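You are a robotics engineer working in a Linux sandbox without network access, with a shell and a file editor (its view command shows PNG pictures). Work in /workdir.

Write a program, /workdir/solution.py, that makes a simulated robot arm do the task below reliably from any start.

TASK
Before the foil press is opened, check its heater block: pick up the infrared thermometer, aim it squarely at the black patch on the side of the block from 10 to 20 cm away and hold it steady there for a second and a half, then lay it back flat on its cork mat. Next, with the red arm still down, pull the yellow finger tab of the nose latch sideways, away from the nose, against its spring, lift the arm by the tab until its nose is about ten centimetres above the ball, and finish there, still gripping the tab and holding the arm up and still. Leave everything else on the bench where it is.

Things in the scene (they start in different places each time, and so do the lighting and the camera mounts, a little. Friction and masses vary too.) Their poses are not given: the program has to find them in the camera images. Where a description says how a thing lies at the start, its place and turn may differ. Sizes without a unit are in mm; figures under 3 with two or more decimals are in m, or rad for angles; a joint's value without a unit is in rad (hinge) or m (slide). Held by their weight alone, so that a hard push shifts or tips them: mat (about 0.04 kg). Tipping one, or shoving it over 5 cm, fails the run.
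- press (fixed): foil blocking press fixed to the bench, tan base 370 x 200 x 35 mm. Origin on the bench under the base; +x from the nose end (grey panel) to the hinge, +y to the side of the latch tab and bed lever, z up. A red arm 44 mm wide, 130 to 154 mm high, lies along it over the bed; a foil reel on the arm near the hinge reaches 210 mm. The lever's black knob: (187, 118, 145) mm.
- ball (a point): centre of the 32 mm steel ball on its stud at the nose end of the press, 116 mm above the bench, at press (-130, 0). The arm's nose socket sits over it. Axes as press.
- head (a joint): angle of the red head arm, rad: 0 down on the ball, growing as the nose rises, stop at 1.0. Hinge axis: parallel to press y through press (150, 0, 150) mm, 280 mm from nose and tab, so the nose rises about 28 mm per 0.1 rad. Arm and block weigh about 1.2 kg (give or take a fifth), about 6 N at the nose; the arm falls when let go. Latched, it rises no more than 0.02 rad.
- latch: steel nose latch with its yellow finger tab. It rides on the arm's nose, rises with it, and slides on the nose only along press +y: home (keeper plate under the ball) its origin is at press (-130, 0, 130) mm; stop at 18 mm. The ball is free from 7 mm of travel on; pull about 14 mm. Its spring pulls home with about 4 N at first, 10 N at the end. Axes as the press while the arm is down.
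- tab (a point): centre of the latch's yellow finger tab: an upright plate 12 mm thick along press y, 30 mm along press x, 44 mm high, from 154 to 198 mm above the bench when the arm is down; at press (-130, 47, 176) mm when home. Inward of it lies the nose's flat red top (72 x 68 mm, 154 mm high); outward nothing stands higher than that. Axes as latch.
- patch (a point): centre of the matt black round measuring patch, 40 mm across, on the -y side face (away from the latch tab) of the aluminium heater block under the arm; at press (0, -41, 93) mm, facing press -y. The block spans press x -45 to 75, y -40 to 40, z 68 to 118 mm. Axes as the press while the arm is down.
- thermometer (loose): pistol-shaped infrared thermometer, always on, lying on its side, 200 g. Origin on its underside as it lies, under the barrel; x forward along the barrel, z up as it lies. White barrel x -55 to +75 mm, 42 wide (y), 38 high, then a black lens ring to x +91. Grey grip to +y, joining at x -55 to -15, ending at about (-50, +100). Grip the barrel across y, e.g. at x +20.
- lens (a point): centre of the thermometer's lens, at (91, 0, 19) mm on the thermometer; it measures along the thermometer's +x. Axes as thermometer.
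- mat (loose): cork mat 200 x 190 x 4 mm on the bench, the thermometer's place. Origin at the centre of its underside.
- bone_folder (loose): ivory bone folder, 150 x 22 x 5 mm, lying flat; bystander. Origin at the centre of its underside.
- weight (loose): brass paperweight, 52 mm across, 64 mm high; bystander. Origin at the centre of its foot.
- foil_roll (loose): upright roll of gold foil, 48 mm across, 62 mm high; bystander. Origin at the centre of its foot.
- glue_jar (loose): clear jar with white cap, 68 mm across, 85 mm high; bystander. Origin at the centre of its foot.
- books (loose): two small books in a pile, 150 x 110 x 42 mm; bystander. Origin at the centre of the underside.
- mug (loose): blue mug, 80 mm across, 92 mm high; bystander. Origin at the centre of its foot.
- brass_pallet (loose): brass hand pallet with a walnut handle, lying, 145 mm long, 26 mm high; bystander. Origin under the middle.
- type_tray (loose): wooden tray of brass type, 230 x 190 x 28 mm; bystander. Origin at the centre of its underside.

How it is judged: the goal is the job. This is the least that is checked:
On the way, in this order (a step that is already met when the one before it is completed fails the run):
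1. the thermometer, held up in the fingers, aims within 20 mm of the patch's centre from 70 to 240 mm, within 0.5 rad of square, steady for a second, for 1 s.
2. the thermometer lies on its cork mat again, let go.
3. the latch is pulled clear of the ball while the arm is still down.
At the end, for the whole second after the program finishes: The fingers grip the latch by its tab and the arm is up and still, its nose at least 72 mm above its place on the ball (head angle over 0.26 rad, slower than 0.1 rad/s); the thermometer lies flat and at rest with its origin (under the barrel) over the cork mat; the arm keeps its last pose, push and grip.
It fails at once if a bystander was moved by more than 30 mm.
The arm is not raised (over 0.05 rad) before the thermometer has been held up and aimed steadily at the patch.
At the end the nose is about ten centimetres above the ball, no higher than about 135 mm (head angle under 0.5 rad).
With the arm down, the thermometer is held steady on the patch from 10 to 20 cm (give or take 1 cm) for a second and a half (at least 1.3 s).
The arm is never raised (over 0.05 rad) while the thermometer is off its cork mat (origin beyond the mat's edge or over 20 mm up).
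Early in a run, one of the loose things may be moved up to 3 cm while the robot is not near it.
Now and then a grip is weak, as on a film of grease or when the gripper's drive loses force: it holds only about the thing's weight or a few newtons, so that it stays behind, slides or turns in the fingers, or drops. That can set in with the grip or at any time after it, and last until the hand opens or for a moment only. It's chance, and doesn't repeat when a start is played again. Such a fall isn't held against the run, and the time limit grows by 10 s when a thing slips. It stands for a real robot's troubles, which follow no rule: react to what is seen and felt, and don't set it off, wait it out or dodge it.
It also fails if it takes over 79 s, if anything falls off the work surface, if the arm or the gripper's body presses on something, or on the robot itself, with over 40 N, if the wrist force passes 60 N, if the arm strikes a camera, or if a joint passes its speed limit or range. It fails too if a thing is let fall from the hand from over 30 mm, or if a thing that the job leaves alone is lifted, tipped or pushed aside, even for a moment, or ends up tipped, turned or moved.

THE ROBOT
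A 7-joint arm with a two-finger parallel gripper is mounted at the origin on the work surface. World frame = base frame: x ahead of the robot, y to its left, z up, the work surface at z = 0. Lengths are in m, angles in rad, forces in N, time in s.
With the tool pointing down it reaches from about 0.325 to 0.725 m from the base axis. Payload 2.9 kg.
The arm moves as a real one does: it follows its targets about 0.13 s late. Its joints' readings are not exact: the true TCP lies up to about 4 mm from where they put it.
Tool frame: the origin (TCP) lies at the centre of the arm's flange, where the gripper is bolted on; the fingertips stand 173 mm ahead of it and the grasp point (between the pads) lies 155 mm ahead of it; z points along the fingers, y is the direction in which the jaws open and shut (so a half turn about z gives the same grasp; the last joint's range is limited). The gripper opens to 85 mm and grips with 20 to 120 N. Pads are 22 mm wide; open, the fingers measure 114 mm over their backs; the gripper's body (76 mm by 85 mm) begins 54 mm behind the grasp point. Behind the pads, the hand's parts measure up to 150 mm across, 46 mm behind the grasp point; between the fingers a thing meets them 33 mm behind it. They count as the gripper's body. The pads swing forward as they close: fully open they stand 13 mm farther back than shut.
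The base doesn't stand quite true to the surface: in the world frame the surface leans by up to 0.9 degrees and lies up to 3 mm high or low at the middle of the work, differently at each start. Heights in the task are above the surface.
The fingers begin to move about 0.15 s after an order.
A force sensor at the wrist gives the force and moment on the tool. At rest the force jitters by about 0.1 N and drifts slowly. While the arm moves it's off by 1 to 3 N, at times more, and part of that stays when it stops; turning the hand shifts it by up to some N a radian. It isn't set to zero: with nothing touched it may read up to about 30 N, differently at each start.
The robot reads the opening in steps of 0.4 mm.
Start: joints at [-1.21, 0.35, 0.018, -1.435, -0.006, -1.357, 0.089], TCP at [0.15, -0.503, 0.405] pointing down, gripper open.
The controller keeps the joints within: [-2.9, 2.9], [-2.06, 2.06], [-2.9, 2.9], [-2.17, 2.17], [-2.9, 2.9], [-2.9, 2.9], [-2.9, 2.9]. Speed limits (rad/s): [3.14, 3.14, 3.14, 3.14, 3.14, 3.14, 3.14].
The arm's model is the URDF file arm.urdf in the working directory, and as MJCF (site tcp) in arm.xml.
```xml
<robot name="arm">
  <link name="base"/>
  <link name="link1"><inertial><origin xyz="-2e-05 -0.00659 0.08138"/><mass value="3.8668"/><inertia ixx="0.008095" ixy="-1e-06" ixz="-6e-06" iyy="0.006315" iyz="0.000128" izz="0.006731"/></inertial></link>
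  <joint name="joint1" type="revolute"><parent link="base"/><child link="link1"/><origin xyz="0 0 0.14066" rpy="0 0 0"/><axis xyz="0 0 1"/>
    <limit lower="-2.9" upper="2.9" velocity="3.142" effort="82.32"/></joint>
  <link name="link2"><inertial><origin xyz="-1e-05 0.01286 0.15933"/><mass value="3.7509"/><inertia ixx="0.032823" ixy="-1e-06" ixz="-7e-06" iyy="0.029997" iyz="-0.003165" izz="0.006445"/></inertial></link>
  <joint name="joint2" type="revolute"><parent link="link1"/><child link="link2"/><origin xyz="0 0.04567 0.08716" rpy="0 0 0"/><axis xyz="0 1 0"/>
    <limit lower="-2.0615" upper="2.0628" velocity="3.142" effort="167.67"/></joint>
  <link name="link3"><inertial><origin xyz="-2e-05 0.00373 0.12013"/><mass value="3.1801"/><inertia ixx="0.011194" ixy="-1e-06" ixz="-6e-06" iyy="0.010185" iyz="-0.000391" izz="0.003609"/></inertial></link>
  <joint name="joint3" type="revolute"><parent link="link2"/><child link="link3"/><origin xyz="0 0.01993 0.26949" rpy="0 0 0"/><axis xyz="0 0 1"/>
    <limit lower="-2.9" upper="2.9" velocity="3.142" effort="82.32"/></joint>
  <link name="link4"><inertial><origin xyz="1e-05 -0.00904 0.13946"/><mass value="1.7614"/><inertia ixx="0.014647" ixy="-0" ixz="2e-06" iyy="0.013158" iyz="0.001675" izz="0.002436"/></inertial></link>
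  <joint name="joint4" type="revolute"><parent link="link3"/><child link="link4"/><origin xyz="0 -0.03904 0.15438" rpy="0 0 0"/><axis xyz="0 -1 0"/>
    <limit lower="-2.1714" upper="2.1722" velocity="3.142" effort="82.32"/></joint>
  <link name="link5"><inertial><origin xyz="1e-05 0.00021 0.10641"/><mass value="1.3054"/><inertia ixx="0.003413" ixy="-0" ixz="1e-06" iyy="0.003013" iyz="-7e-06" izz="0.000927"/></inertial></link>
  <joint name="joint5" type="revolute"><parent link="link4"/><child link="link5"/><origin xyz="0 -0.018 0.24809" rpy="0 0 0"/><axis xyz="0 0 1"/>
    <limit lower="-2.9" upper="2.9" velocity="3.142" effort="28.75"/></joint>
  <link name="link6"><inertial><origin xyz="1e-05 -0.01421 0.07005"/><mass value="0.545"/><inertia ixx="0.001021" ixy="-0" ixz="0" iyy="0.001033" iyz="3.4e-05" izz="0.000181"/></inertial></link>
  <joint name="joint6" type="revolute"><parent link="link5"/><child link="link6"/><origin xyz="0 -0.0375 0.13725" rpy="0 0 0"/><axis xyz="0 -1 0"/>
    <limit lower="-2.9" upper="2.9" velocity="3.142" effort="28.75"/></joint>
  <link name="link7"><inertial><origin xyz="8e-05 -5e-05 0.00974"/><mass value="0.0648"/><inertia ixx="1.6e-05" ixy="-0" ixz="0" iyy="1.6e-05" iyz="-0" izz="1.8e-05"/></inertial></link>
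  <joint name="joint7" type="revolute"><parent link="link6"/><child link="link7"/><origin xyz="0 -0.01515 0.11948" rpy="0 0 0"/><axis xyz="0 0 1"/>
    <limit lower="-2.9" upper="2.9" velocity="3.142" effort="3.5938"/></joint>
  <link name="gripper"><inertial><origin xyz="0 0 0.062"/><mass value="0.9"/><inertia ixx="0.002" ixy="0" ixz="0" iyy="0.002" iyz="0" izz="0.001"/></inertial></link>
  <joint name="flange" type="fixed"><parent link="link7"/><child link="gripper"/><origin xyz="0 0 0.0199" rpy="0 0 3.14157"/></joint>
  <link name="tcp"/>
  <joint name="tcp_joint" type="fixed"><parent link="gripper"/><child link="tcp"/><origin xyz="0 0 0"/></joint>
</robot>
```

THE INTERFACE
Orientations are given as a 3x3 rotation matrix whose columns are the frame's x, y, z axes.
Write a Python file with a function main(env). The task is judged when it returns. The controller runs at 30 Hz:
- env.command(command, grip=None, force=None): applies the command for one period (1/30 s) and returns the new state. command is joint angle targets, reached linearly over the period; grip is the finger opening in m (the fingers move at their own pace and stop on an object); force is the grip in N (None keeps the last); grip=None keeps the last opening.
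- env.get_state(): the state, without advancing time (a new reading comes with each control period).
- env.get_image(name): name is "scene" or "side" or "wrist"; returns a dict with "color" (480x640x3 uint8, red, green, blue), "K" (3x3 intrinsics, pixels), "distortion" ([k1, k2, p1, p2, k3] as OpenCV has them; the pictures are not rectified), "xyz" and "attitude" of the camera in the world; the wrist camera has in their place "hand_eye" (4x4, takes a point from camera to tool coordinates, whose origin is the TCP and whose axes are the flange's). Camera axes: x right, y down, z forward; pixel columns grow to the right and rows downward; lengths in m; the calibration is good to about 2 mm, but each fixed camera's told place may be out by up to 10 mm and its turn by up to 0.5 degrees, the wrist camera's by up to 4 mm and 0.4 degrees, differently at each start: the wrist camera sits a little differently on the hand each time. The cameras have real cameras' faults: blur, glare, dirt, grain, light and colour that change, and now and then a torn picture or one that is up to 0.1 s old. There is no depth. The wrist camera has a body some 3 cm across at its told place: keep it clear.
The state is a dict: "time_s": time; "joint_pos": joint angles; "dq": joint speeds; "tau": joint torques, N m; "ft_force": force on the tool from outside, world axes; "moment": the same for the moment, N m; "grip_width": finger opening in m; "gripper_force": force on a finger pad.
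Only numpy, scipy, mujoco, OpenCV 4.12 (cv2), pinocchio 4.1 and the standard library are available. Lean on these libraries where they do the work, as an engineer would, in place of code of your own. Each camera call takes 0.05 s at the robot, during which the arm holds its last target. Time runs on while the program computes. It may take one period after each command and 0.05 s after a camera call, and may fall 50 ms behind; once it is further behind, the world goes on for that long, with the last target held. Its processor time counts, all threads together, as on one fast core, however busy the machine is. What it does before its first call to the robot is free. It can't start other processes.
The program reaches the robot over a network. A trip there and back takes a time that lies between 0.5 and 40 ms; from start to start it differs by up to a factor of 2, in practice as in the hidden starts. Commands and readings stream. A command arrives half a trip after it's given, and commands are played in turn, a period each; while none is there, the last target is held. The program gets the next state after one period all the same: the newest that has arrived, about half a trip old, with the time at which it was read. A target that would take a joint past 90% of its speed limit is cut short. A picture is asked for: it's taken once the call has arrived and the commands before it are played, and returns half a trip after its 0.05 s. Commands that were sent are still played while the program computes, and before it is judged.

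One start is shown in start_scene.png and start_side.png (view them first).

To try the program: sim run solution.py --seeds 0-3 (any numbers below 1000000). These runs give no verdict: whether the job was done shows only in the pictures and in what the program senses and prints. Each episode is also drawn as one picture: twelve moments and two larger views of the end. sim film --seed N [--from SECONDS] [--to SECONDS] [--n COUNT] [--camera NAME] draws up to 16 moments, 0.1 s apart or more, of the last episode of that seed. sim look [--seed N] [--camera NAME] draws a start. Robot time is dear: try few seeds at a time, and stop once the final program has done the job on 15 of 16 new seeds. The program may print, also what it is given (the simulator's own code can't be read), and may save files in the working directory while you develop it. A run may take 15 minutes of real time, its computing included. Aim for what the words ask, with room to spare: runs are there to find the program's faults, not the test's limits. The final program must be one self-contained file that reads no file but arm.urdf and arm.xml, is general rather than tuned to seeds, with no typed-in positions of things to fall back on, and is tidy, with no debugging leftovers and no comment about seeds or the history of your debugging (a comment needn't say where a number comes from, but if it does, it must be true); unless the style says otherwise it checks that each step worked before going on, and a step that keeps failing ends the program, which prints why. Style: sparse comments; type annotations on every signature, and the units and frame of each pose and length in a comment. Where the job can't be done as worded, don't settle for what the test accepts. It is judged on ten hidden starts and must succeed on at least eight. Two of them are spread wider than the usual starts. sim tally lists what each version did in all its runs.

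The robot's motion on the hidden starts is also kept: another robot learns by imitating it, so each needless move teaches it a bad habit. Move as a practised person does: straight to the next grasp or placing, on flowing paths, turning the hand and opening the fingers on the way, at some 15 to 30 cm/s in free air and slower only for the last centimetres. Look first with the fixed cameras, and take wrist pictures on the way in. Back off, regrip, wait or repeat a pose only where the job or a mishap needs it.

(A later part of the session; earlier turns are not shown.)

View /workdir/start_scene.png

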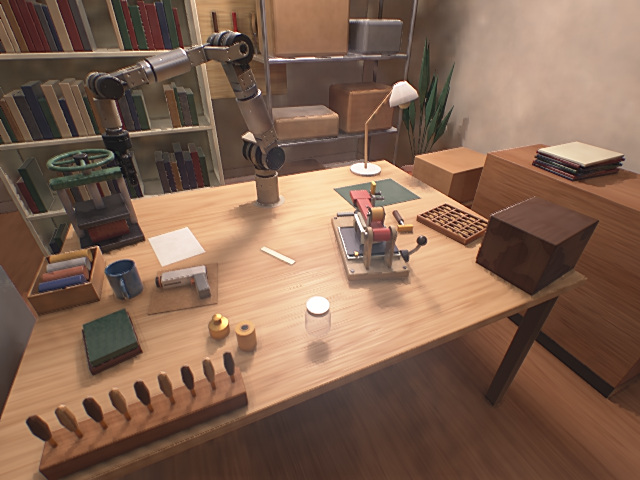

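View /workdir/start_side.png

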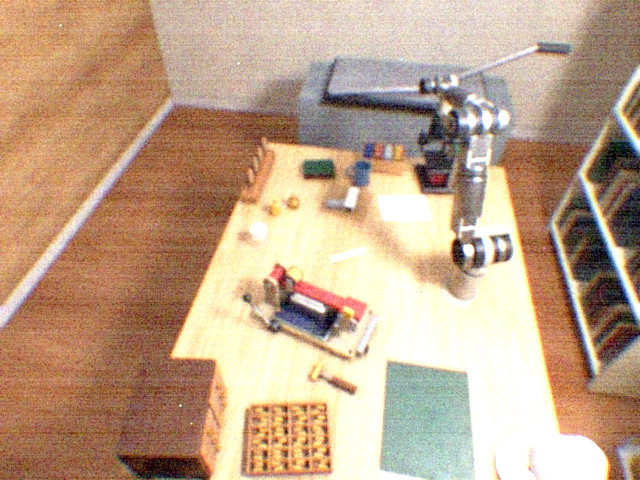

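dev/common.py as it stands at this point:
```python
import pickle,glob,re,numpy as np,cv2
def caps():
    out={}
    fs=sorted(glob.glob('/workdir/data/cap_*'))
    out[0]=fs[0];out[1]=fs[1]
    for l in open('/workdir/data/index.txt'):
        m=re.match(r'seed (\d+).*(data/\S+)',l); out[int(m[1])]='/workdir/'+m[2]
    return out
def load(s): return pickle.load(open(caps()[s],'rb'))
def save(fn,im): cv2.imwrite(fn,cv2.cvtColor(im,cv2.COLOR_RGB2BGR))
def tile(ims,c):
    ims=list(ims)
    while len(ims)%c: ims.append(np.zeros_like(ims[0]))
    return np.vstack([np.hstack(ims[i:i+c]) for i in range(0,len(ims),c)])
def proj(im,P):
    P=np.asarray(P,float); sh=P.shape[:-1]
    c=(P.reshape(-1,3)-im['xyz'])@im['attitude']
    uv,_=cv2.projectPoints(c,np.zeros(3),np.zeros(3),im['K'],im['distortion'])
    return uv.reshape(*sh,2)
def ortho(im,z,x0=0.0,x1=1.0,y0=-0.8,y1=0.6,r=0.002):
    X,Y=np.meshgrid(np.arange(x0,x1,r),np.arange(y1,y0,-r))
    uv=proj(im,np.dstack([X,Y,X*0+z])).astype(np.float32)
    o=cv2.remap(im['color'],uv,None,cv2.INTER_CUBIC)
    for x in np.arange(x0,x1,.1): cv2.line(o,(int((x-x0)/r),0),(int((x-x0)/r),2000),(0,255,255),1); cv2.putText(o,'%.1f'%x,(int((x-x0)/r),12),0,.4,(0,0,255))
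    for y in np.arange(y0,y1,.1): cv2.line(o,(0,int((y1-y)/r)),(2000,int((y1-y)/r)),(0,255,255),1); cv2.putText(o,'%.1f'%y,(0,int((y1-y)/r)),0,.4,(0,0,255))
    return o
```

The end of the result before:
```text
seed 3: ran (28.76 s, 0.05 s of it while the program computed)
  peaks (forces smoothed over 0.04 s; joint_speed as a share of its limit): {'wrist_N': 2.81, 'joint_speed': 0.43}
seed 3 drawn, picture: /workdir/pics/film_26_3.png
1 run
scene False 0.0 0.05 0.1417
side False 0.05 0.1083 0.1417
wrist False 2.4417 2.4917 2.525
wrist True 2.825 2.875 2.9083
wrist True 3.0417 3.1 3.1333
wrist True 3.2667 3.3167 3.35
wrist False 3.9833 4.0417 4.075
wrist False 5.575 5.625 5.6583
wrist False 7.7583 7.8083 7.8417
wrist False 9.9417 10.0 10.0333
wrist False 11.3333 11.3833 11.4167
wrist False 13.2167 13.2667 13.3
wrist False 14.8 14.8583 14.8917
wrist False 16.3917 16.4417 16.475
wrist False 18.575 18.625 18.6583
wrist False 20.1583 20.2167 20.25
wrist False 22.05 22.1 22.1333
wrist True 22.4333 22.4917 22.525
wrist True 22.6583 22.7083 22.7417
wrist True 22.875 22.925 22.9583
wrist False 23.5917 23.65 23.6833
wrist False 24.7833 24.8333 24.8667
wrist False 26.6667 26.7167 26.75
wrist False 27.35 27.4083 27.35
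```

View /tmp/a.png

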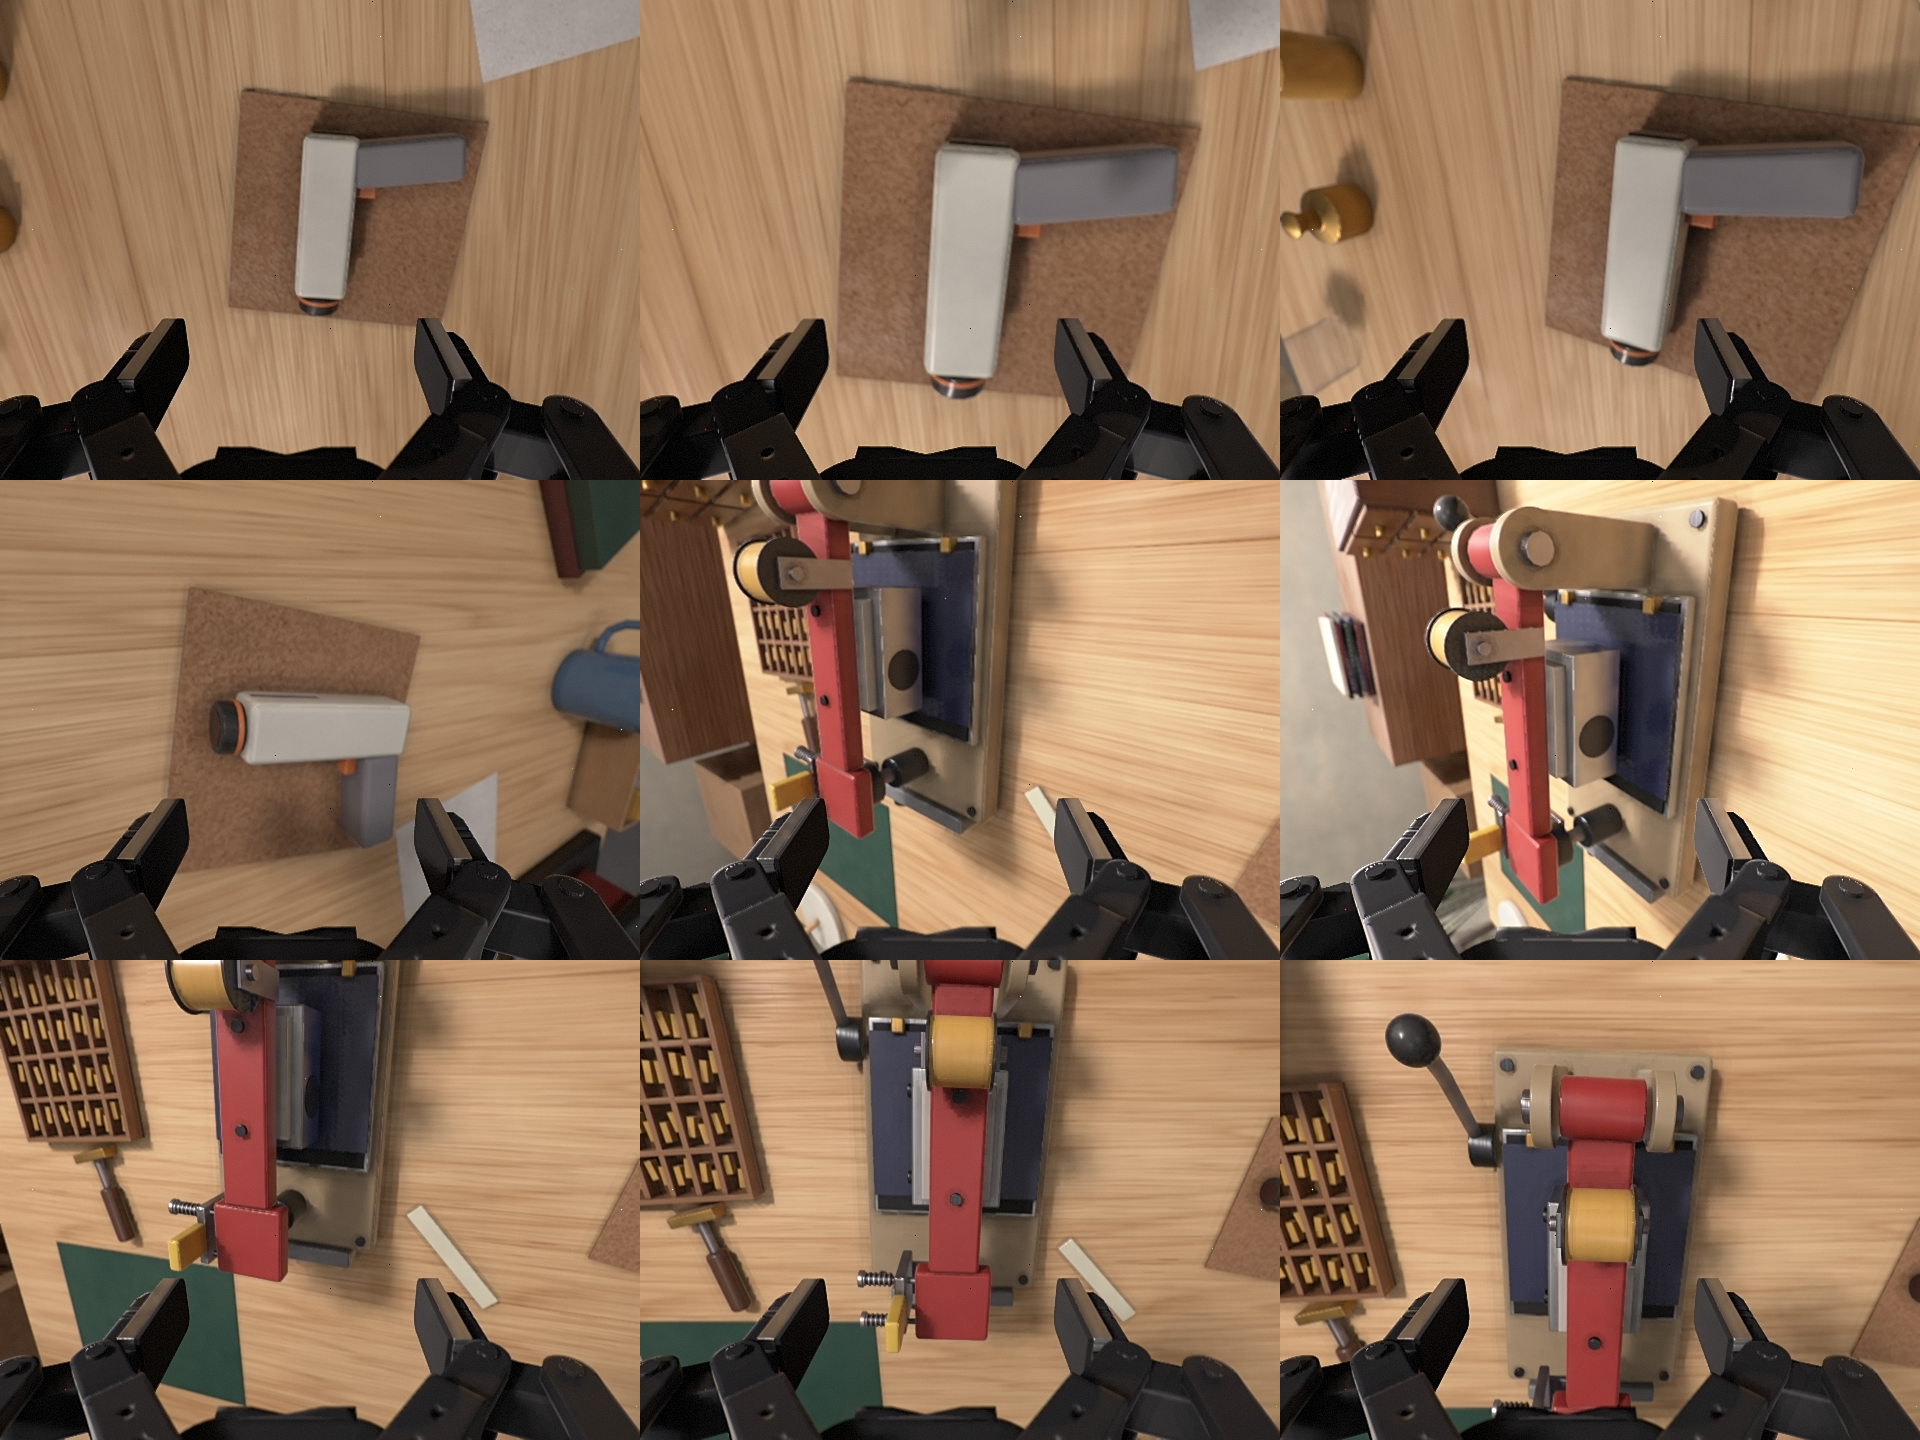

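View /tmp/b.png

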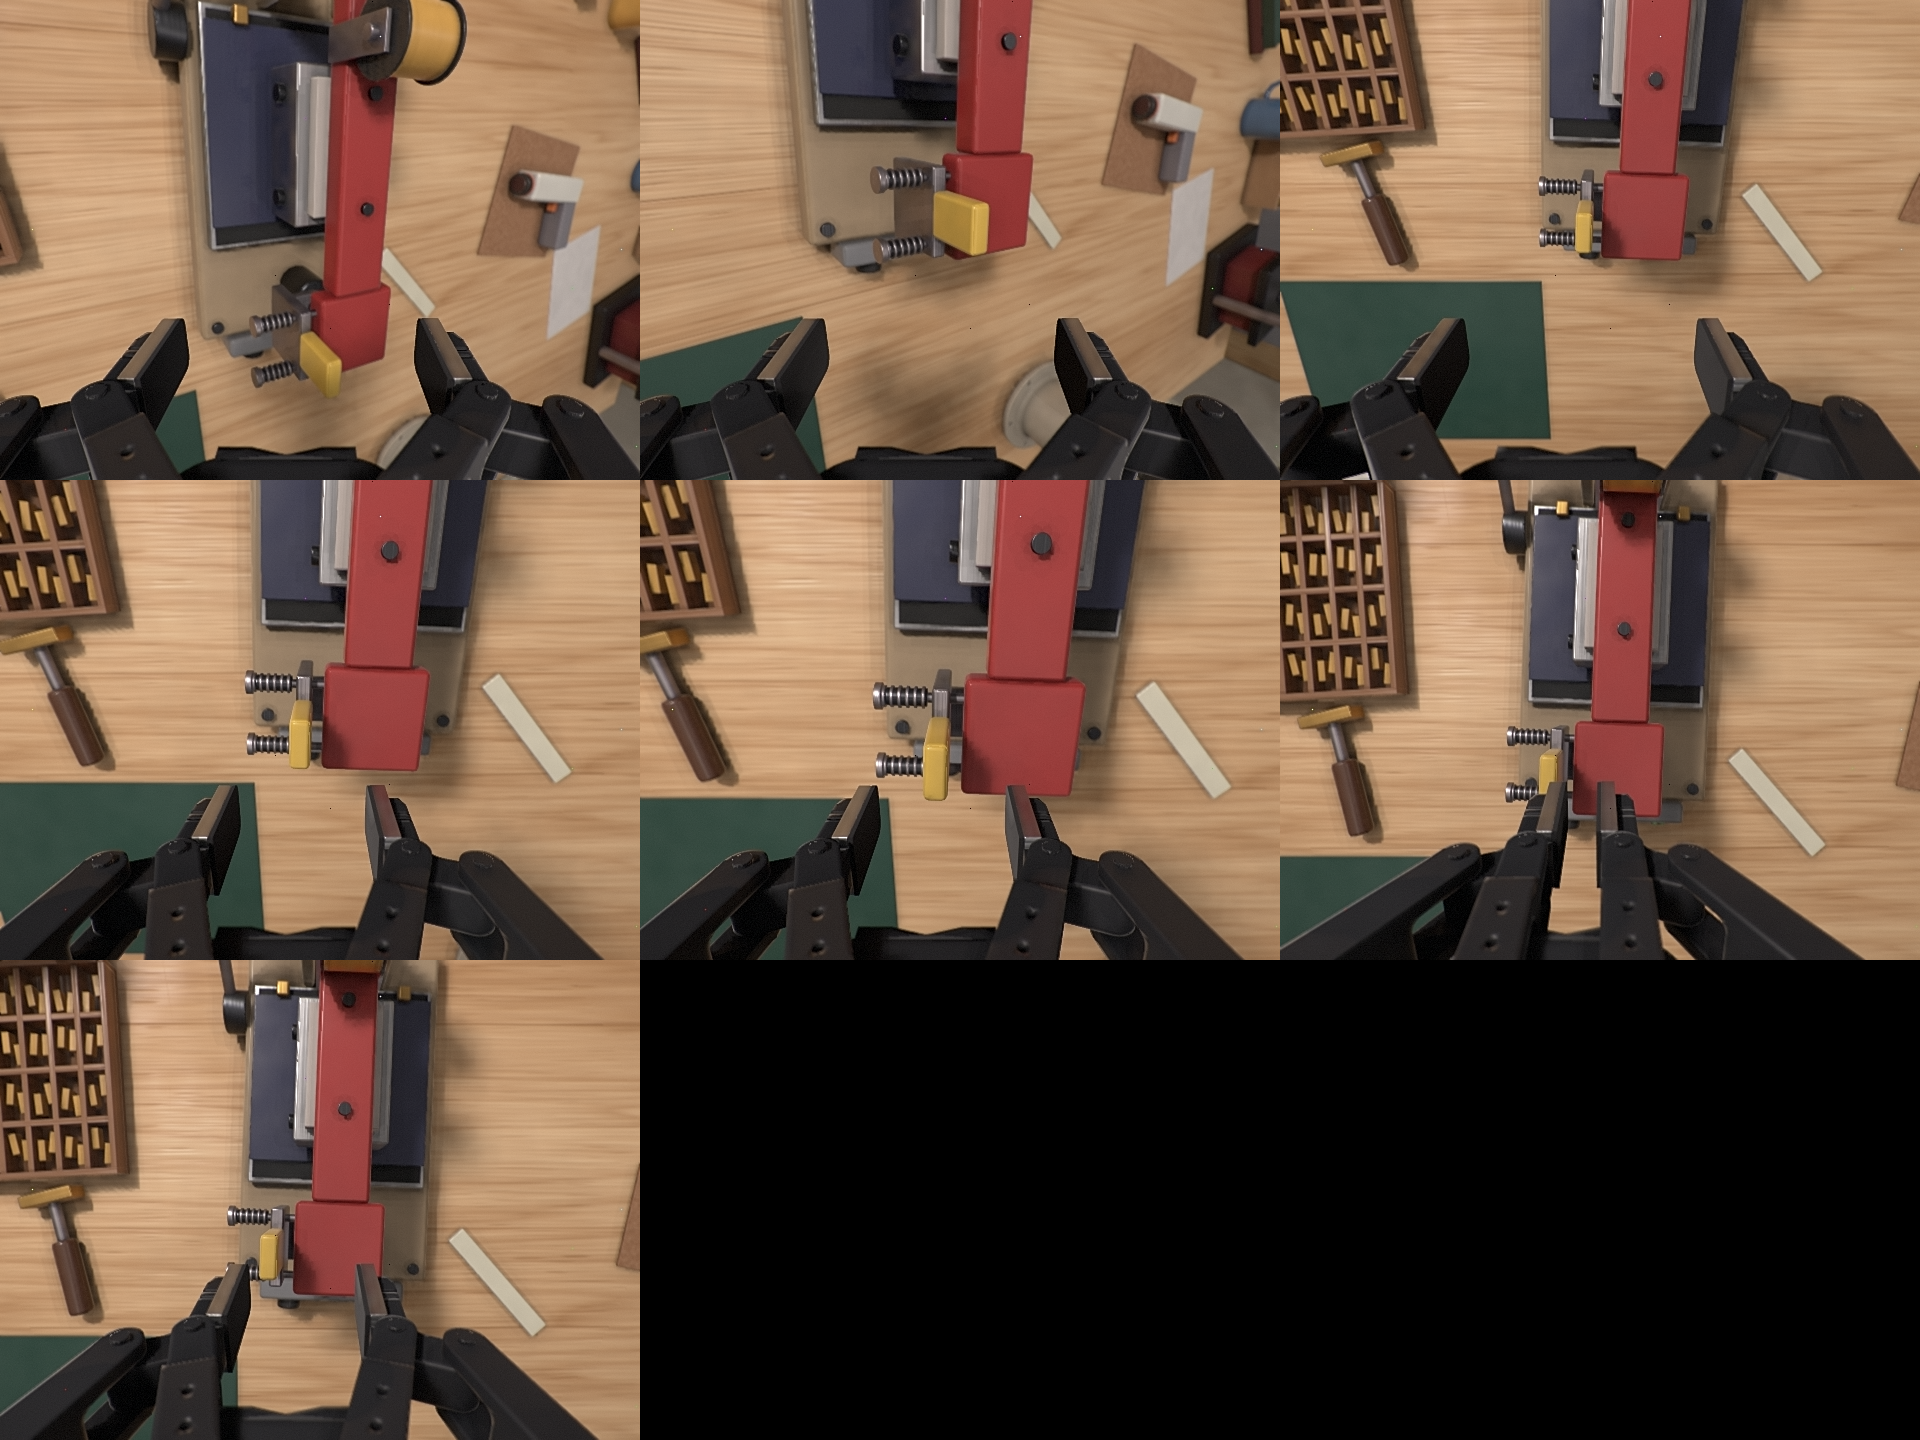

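```bash
cd /workdir/dev; cat > tri.py <<'E'
from common import *
import pinocchio as pin
from scipy.optimize import least_squares
from scipy.spatial.transform import Rotation as Ro
ims,log=pickle.load(open('../data/survey.pkl','rb'))
W=[i for i in ims if i['name']=='wrist' and not i['mv']]
def cam(i,d=np.zeros(6)):
    T=i['T']@i['hand_eye']@pin.exp6(d).homogeneous
    return dict(i,xyz=T[:3,3],attitude=T[:3,:3])
if __name__=='__main__':
    big=lambda k,x0,y0,w,h,s:cv2.resize(W[k]['color'][y0:y0+h,x0:x0+w],None,fx=s,fy=s,interpolation=cv2.INTER_CUBIC)
    def grid(k,x0,y0,w,h,s):
        o=big(k,x0,y0,w,h,s)
        for x in range(x0,x0+w,20): cv2.line(o,(int((x-x0+.5)*s),0),(int((x-x0+.5)*s),8),(0,255,255)); cv2.putText(o,str(x),(int((x-x0)*s),20),0,.35,(0,255,255))
        for y in range(y0,y0+h,20): cv2.line(o,(0,int((y-y0+.5)*s)),(8,int((y-y0+.5)*s)),(0,255,255)); cv2.putText(o,str(y),(10,int((y-y0)*s)+5),0,.35,(0,255,255))
        return o
    save('/tmp/a.png',tile([grid(k,140,0,320,440,2) for k in (5,7,8,9,12,4)],3))
    d=load(3)
    save('/tmp/b.png',np.hstack([cv2.resize(d['scene'][0]['color'][160:290,300:450],None,fx=6,fy=6,interpolation=cv2.INTER_CUBIC),cv2.resize(d['side'][0]['color'][245:375,230:390],None,fx=6,fy=6,interpolation=cv2.INTER_CUBIC)]))
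E
python tri.py
```

View /tmp/a.png

View /tmp/b.png

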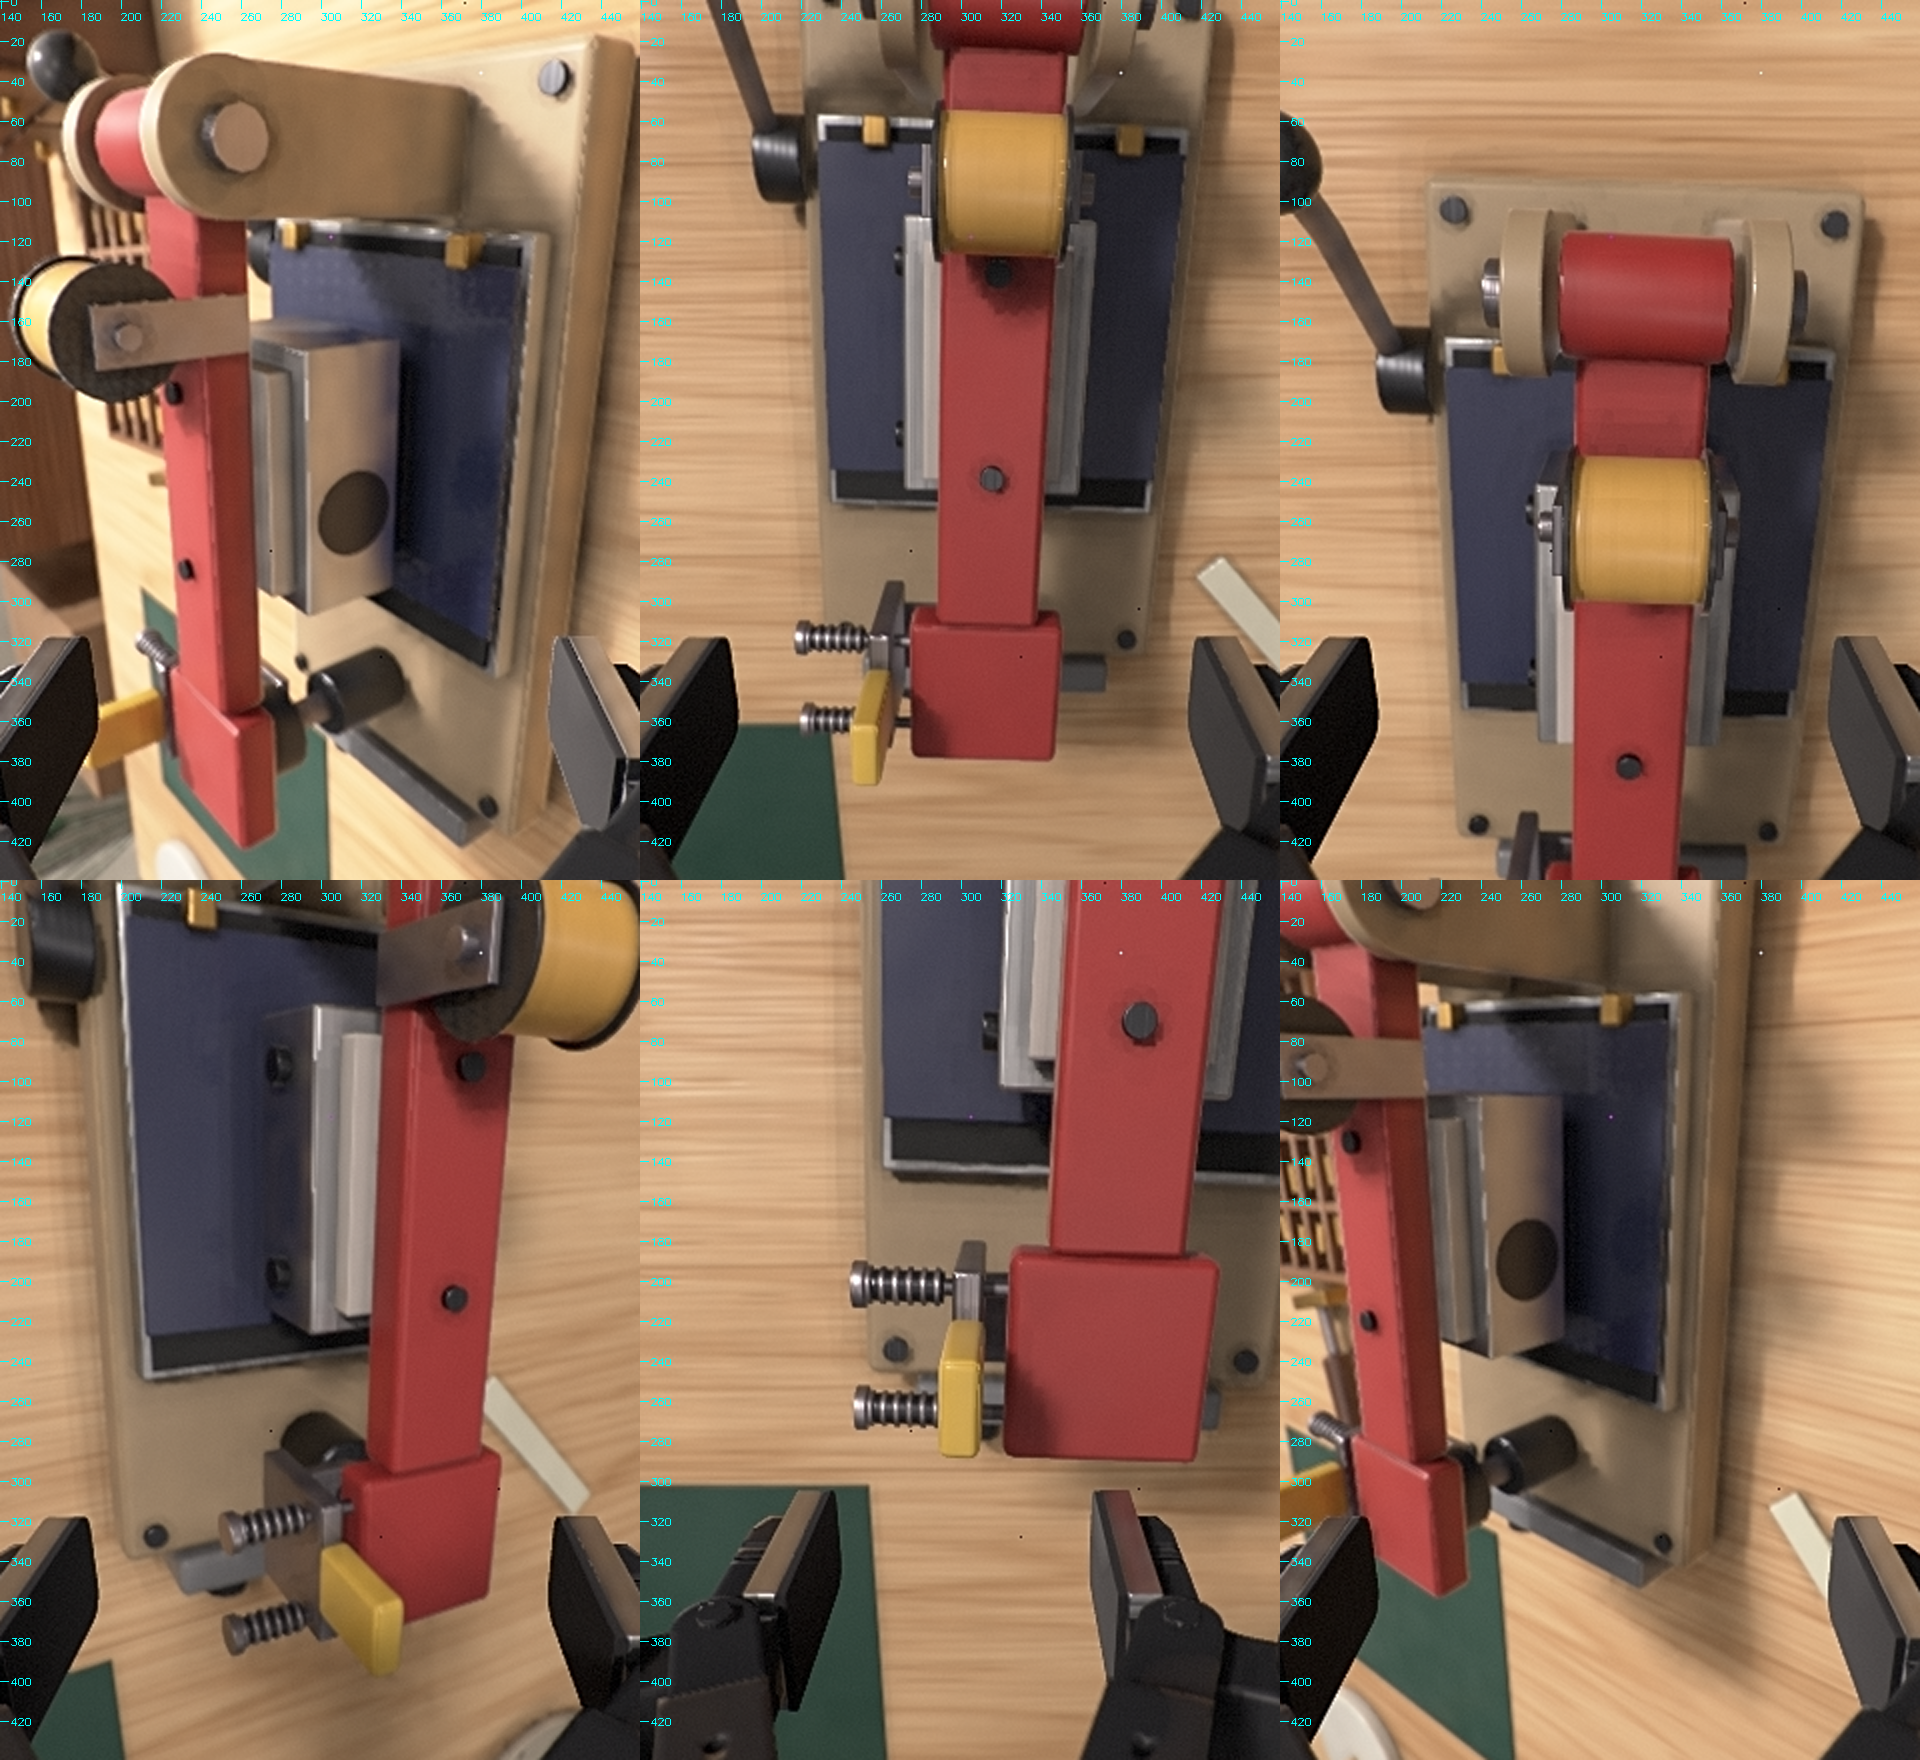

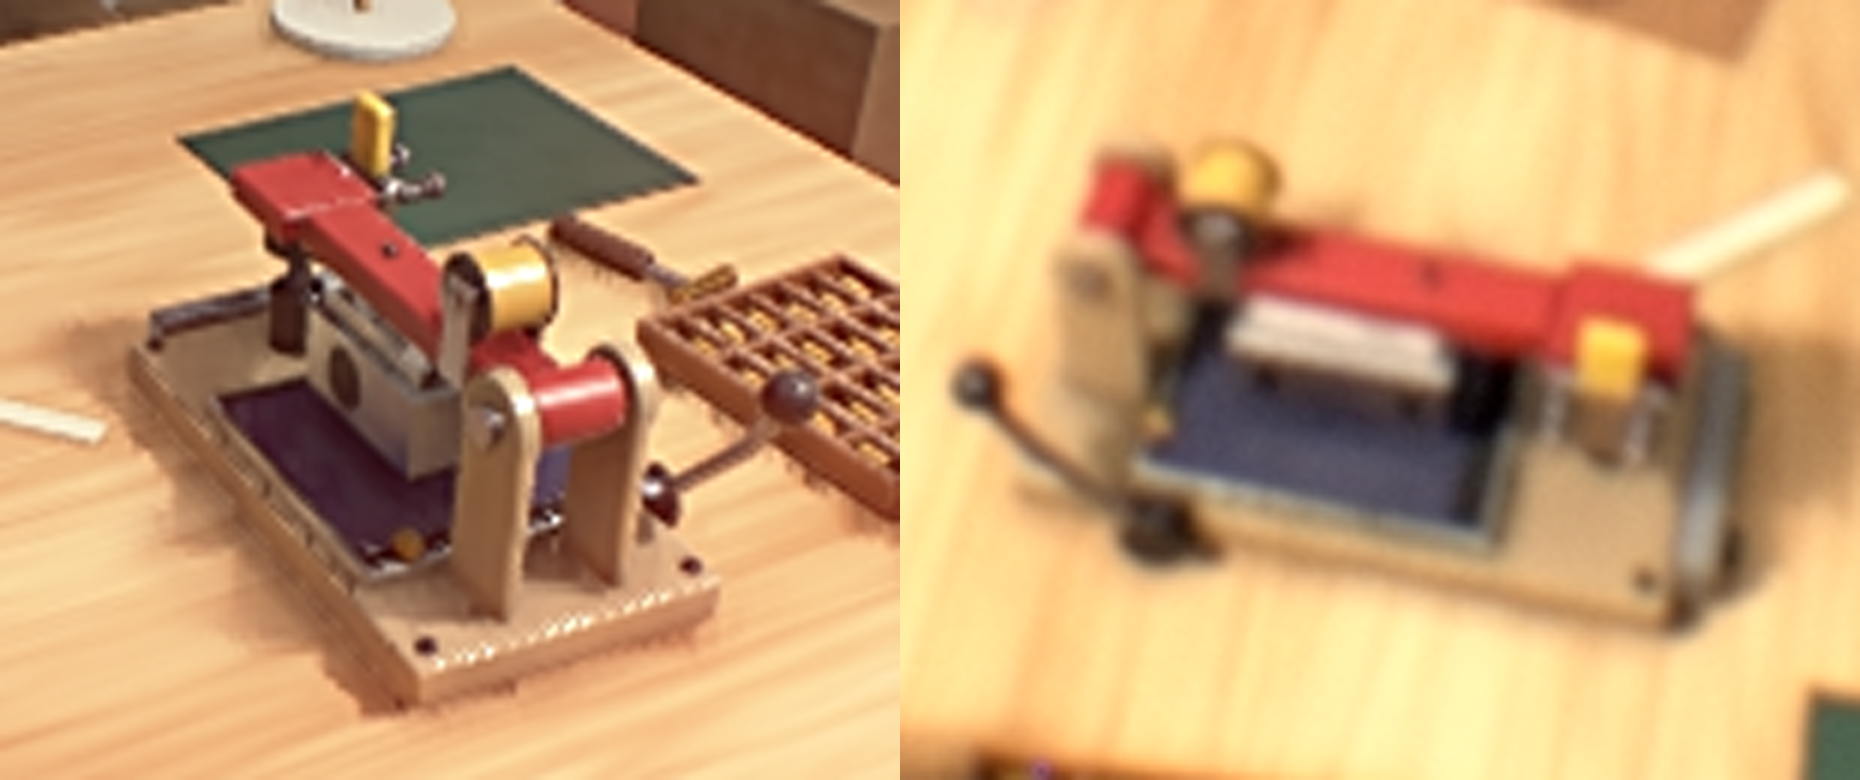

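```bash
cd /workdir/dev; cat > tri2.py <<'E'
from tri import *
O=dict(
sA={5:(186,569),7:(992,479),8:(1629,766),9:(455,1298),12:(1141,1021),4:(1368,1320)},
sB={5:(174,393),7:(998,272),9:(471,1066),4:(1351,1140)},
b1={5:(488,805),7:(1127,638),8:(1768,831),12:(1246,1361),4:(1663,1541)},
b2={8:(1479,824),9:(155,1535),12:(895,1349),5:(302,662)},
b3={5:(554,76),8:(1834,223)},
patch={5:(353,512),4:(1527,1259)},
tab={7:(866,757),9:(387,1637),12:(959,1408)},
bed1={5:(486,668),7:(1147,508),8:(1788,713),4:(1656,1402)},
bed2={7:(835,500),8:(1466,706),9:(146,1373),12:(887,1164)},
bed3={5:(521,246),7:(1183,137),8:(1830,361),4:(1675,1002)},
blue1={5:(489,639),7:(1151,479),8:(1791,690),4:(1658,1372)},
blue3={5:(520,268),7:(1185,156),8:(1831,380),4:(1676,1024)},
reel={5:(123,337),4:(1310,1067),8:(1736,525),7:(1094,184)},
hinge={5:(240,136),8:(1807,304)},
post={5:(463,222),4:(1607,990)},
panel={5:(463,838),4:(1641,1583),7:(1105,690)},
nose={5:(247,846),7:(1053,759),12:(1193,1460),4:(1438,1594),9:(485,1595)},
basec={5:(510,832),4:(1680,1566),7:(1143,655)},
basec2={5:(602,38),8:(1864,197)},
spring={9:(232,1530),12:(853,1282),7:(797,636)},
plate={9:(340,1490),12:(958,1272),7:(874,637)},
plateb={9:(265,1449),12:(964,1241),7:(888,582)},
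)
K=dict(patch=(0,-41,93),tab=(-130,47,198))
def un(x):
    T=np.eye(4);T[:3,:3]=Ro.from_rotvec(x[3:6]).as_matrix();T[:3,3]=x[:3];return T,x[6:12],x[12:].reshape(-1,3)
def res(x):
    T,d,P=un(x);r=[d[:3]/.003,d[3:]/.005,x[3:5]/.01]
    for p,(n,o) in zip(P,O.items()):
        for k,(u,v) in o.items(): r.append(proj(cam(W[k],d),T[:3,:3]@p+T[:3,3])-[u%640/2+139.75,v%880/2-.25])
        if n in K:r.append((p*1e3-K[n])*3)
    N=dict(zip(O,P*1e3));r.append([N['sA'][1]*3,N['sB'][1]*3,N['b1'][1]+N['b2'][1],N['b1'][0]-N['b2'][0],N['b1'][2]-N['b2'][2],N['b1'][2]-N['b3'][2],N['b1'][1]-N['b3'][1],N['hinge'][0]-150,N['hinge'][2]-150])
    return np.concatenate(r)
s=least_squares(res,np.r_[.51,.215,0,0,0,0,np.zeros(6),np.tile([0,0,.1],len(O))],loss='soft_l1',x_scale=.01)
np.set_printoptions(precision=4,suppress=True);print(s.x[:12],np.sqrt(np.mean(s.fun**2)))
for n,p in zip(O,un(s.x)[2]):print(n,(p*1e3).round(1))
E
python tri2.py; python -c "
from tri import *
big=lambda im,x0,y0,w,h,s:cv2.resize(im[y0:y0+h,x0:x0+w],None,fx=s,fy=s,interpolation=cv2.INTER_CUBIC)
save('/tmp/a.png',tile([big(W[1]['color'],250,110,320,300,3),big(W[3]['color'],170,150,320,300,3),big(W[1]['color'],60,280,160,150,6),big(W[1]['color'],390,280,160,150,6)],2))"
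```

View /tmp/a.png

```text
[ 0.5124  0.2158 -0.0001  0.0065 -0.012  -0.0332  0.0005  0.0008 -0.0029
  0.0038  0.002  -0.0042] 1.123764950515899
sA [-26.2  -0.1 155.9]
sB [ 54.7   0.  155.7]
b1 [-166.1  -85.    36.2]
b2 [-166.3   85.4   36.2]
b3 [175.2 -85.   35.8]
patch [ -0.  -40.9  93.1]
tab [-130.    46.9  197.9]
bed1 [-75.6 -86.   48.4]
bed2 [-78.8  87.3  44.7]
bed3 [114.5 -86.7  47.5]
blue1 [-59.5 -86.4  48.5]
blue3 [105.8 -88.1  48.5]
reel [ 85.1 -29.7 187. ]
hinge [149.7 -51.7 150.5]
post [122.4 -40.2  35.5]
panel [-197.1  -73.    40.3]
nose [-165.5  -32.3  150.6]
basec [-178.6  -96.2   32. ]
basec2 [187.2 -99.1  27.8]
spring [-107.3   84.4  146.1]
plate [-99.   48.4 159.6]
plateb [-102.3   50.7   95.4]
```

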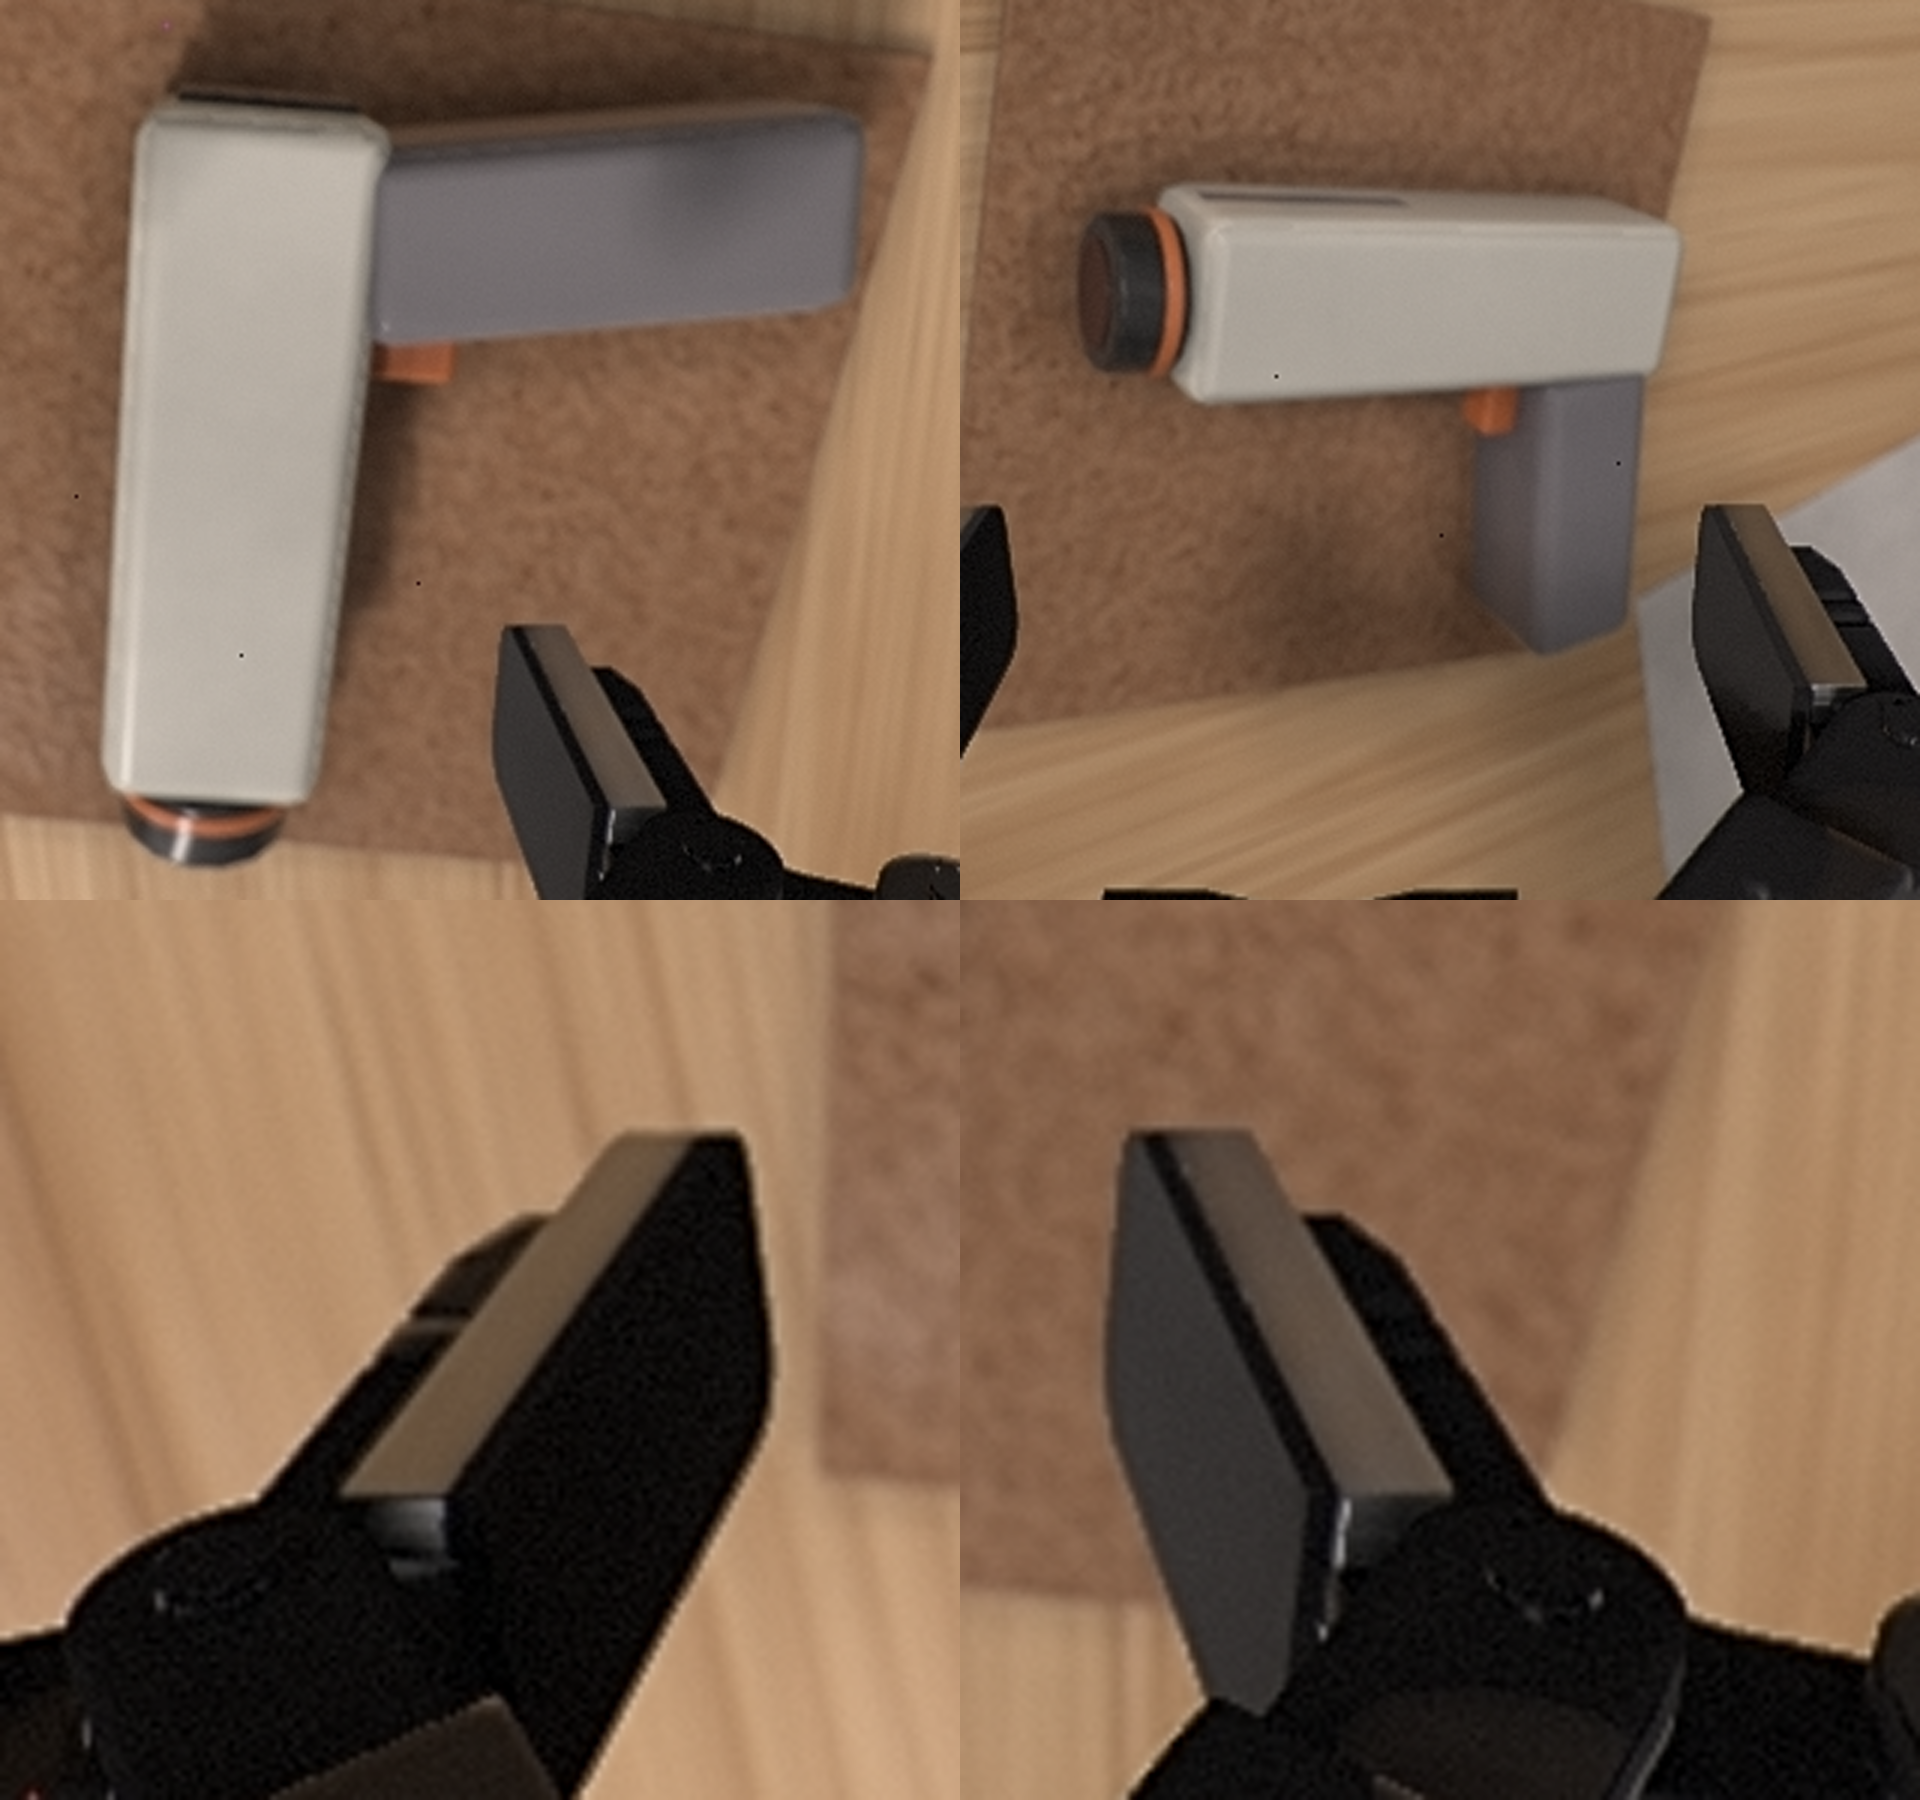

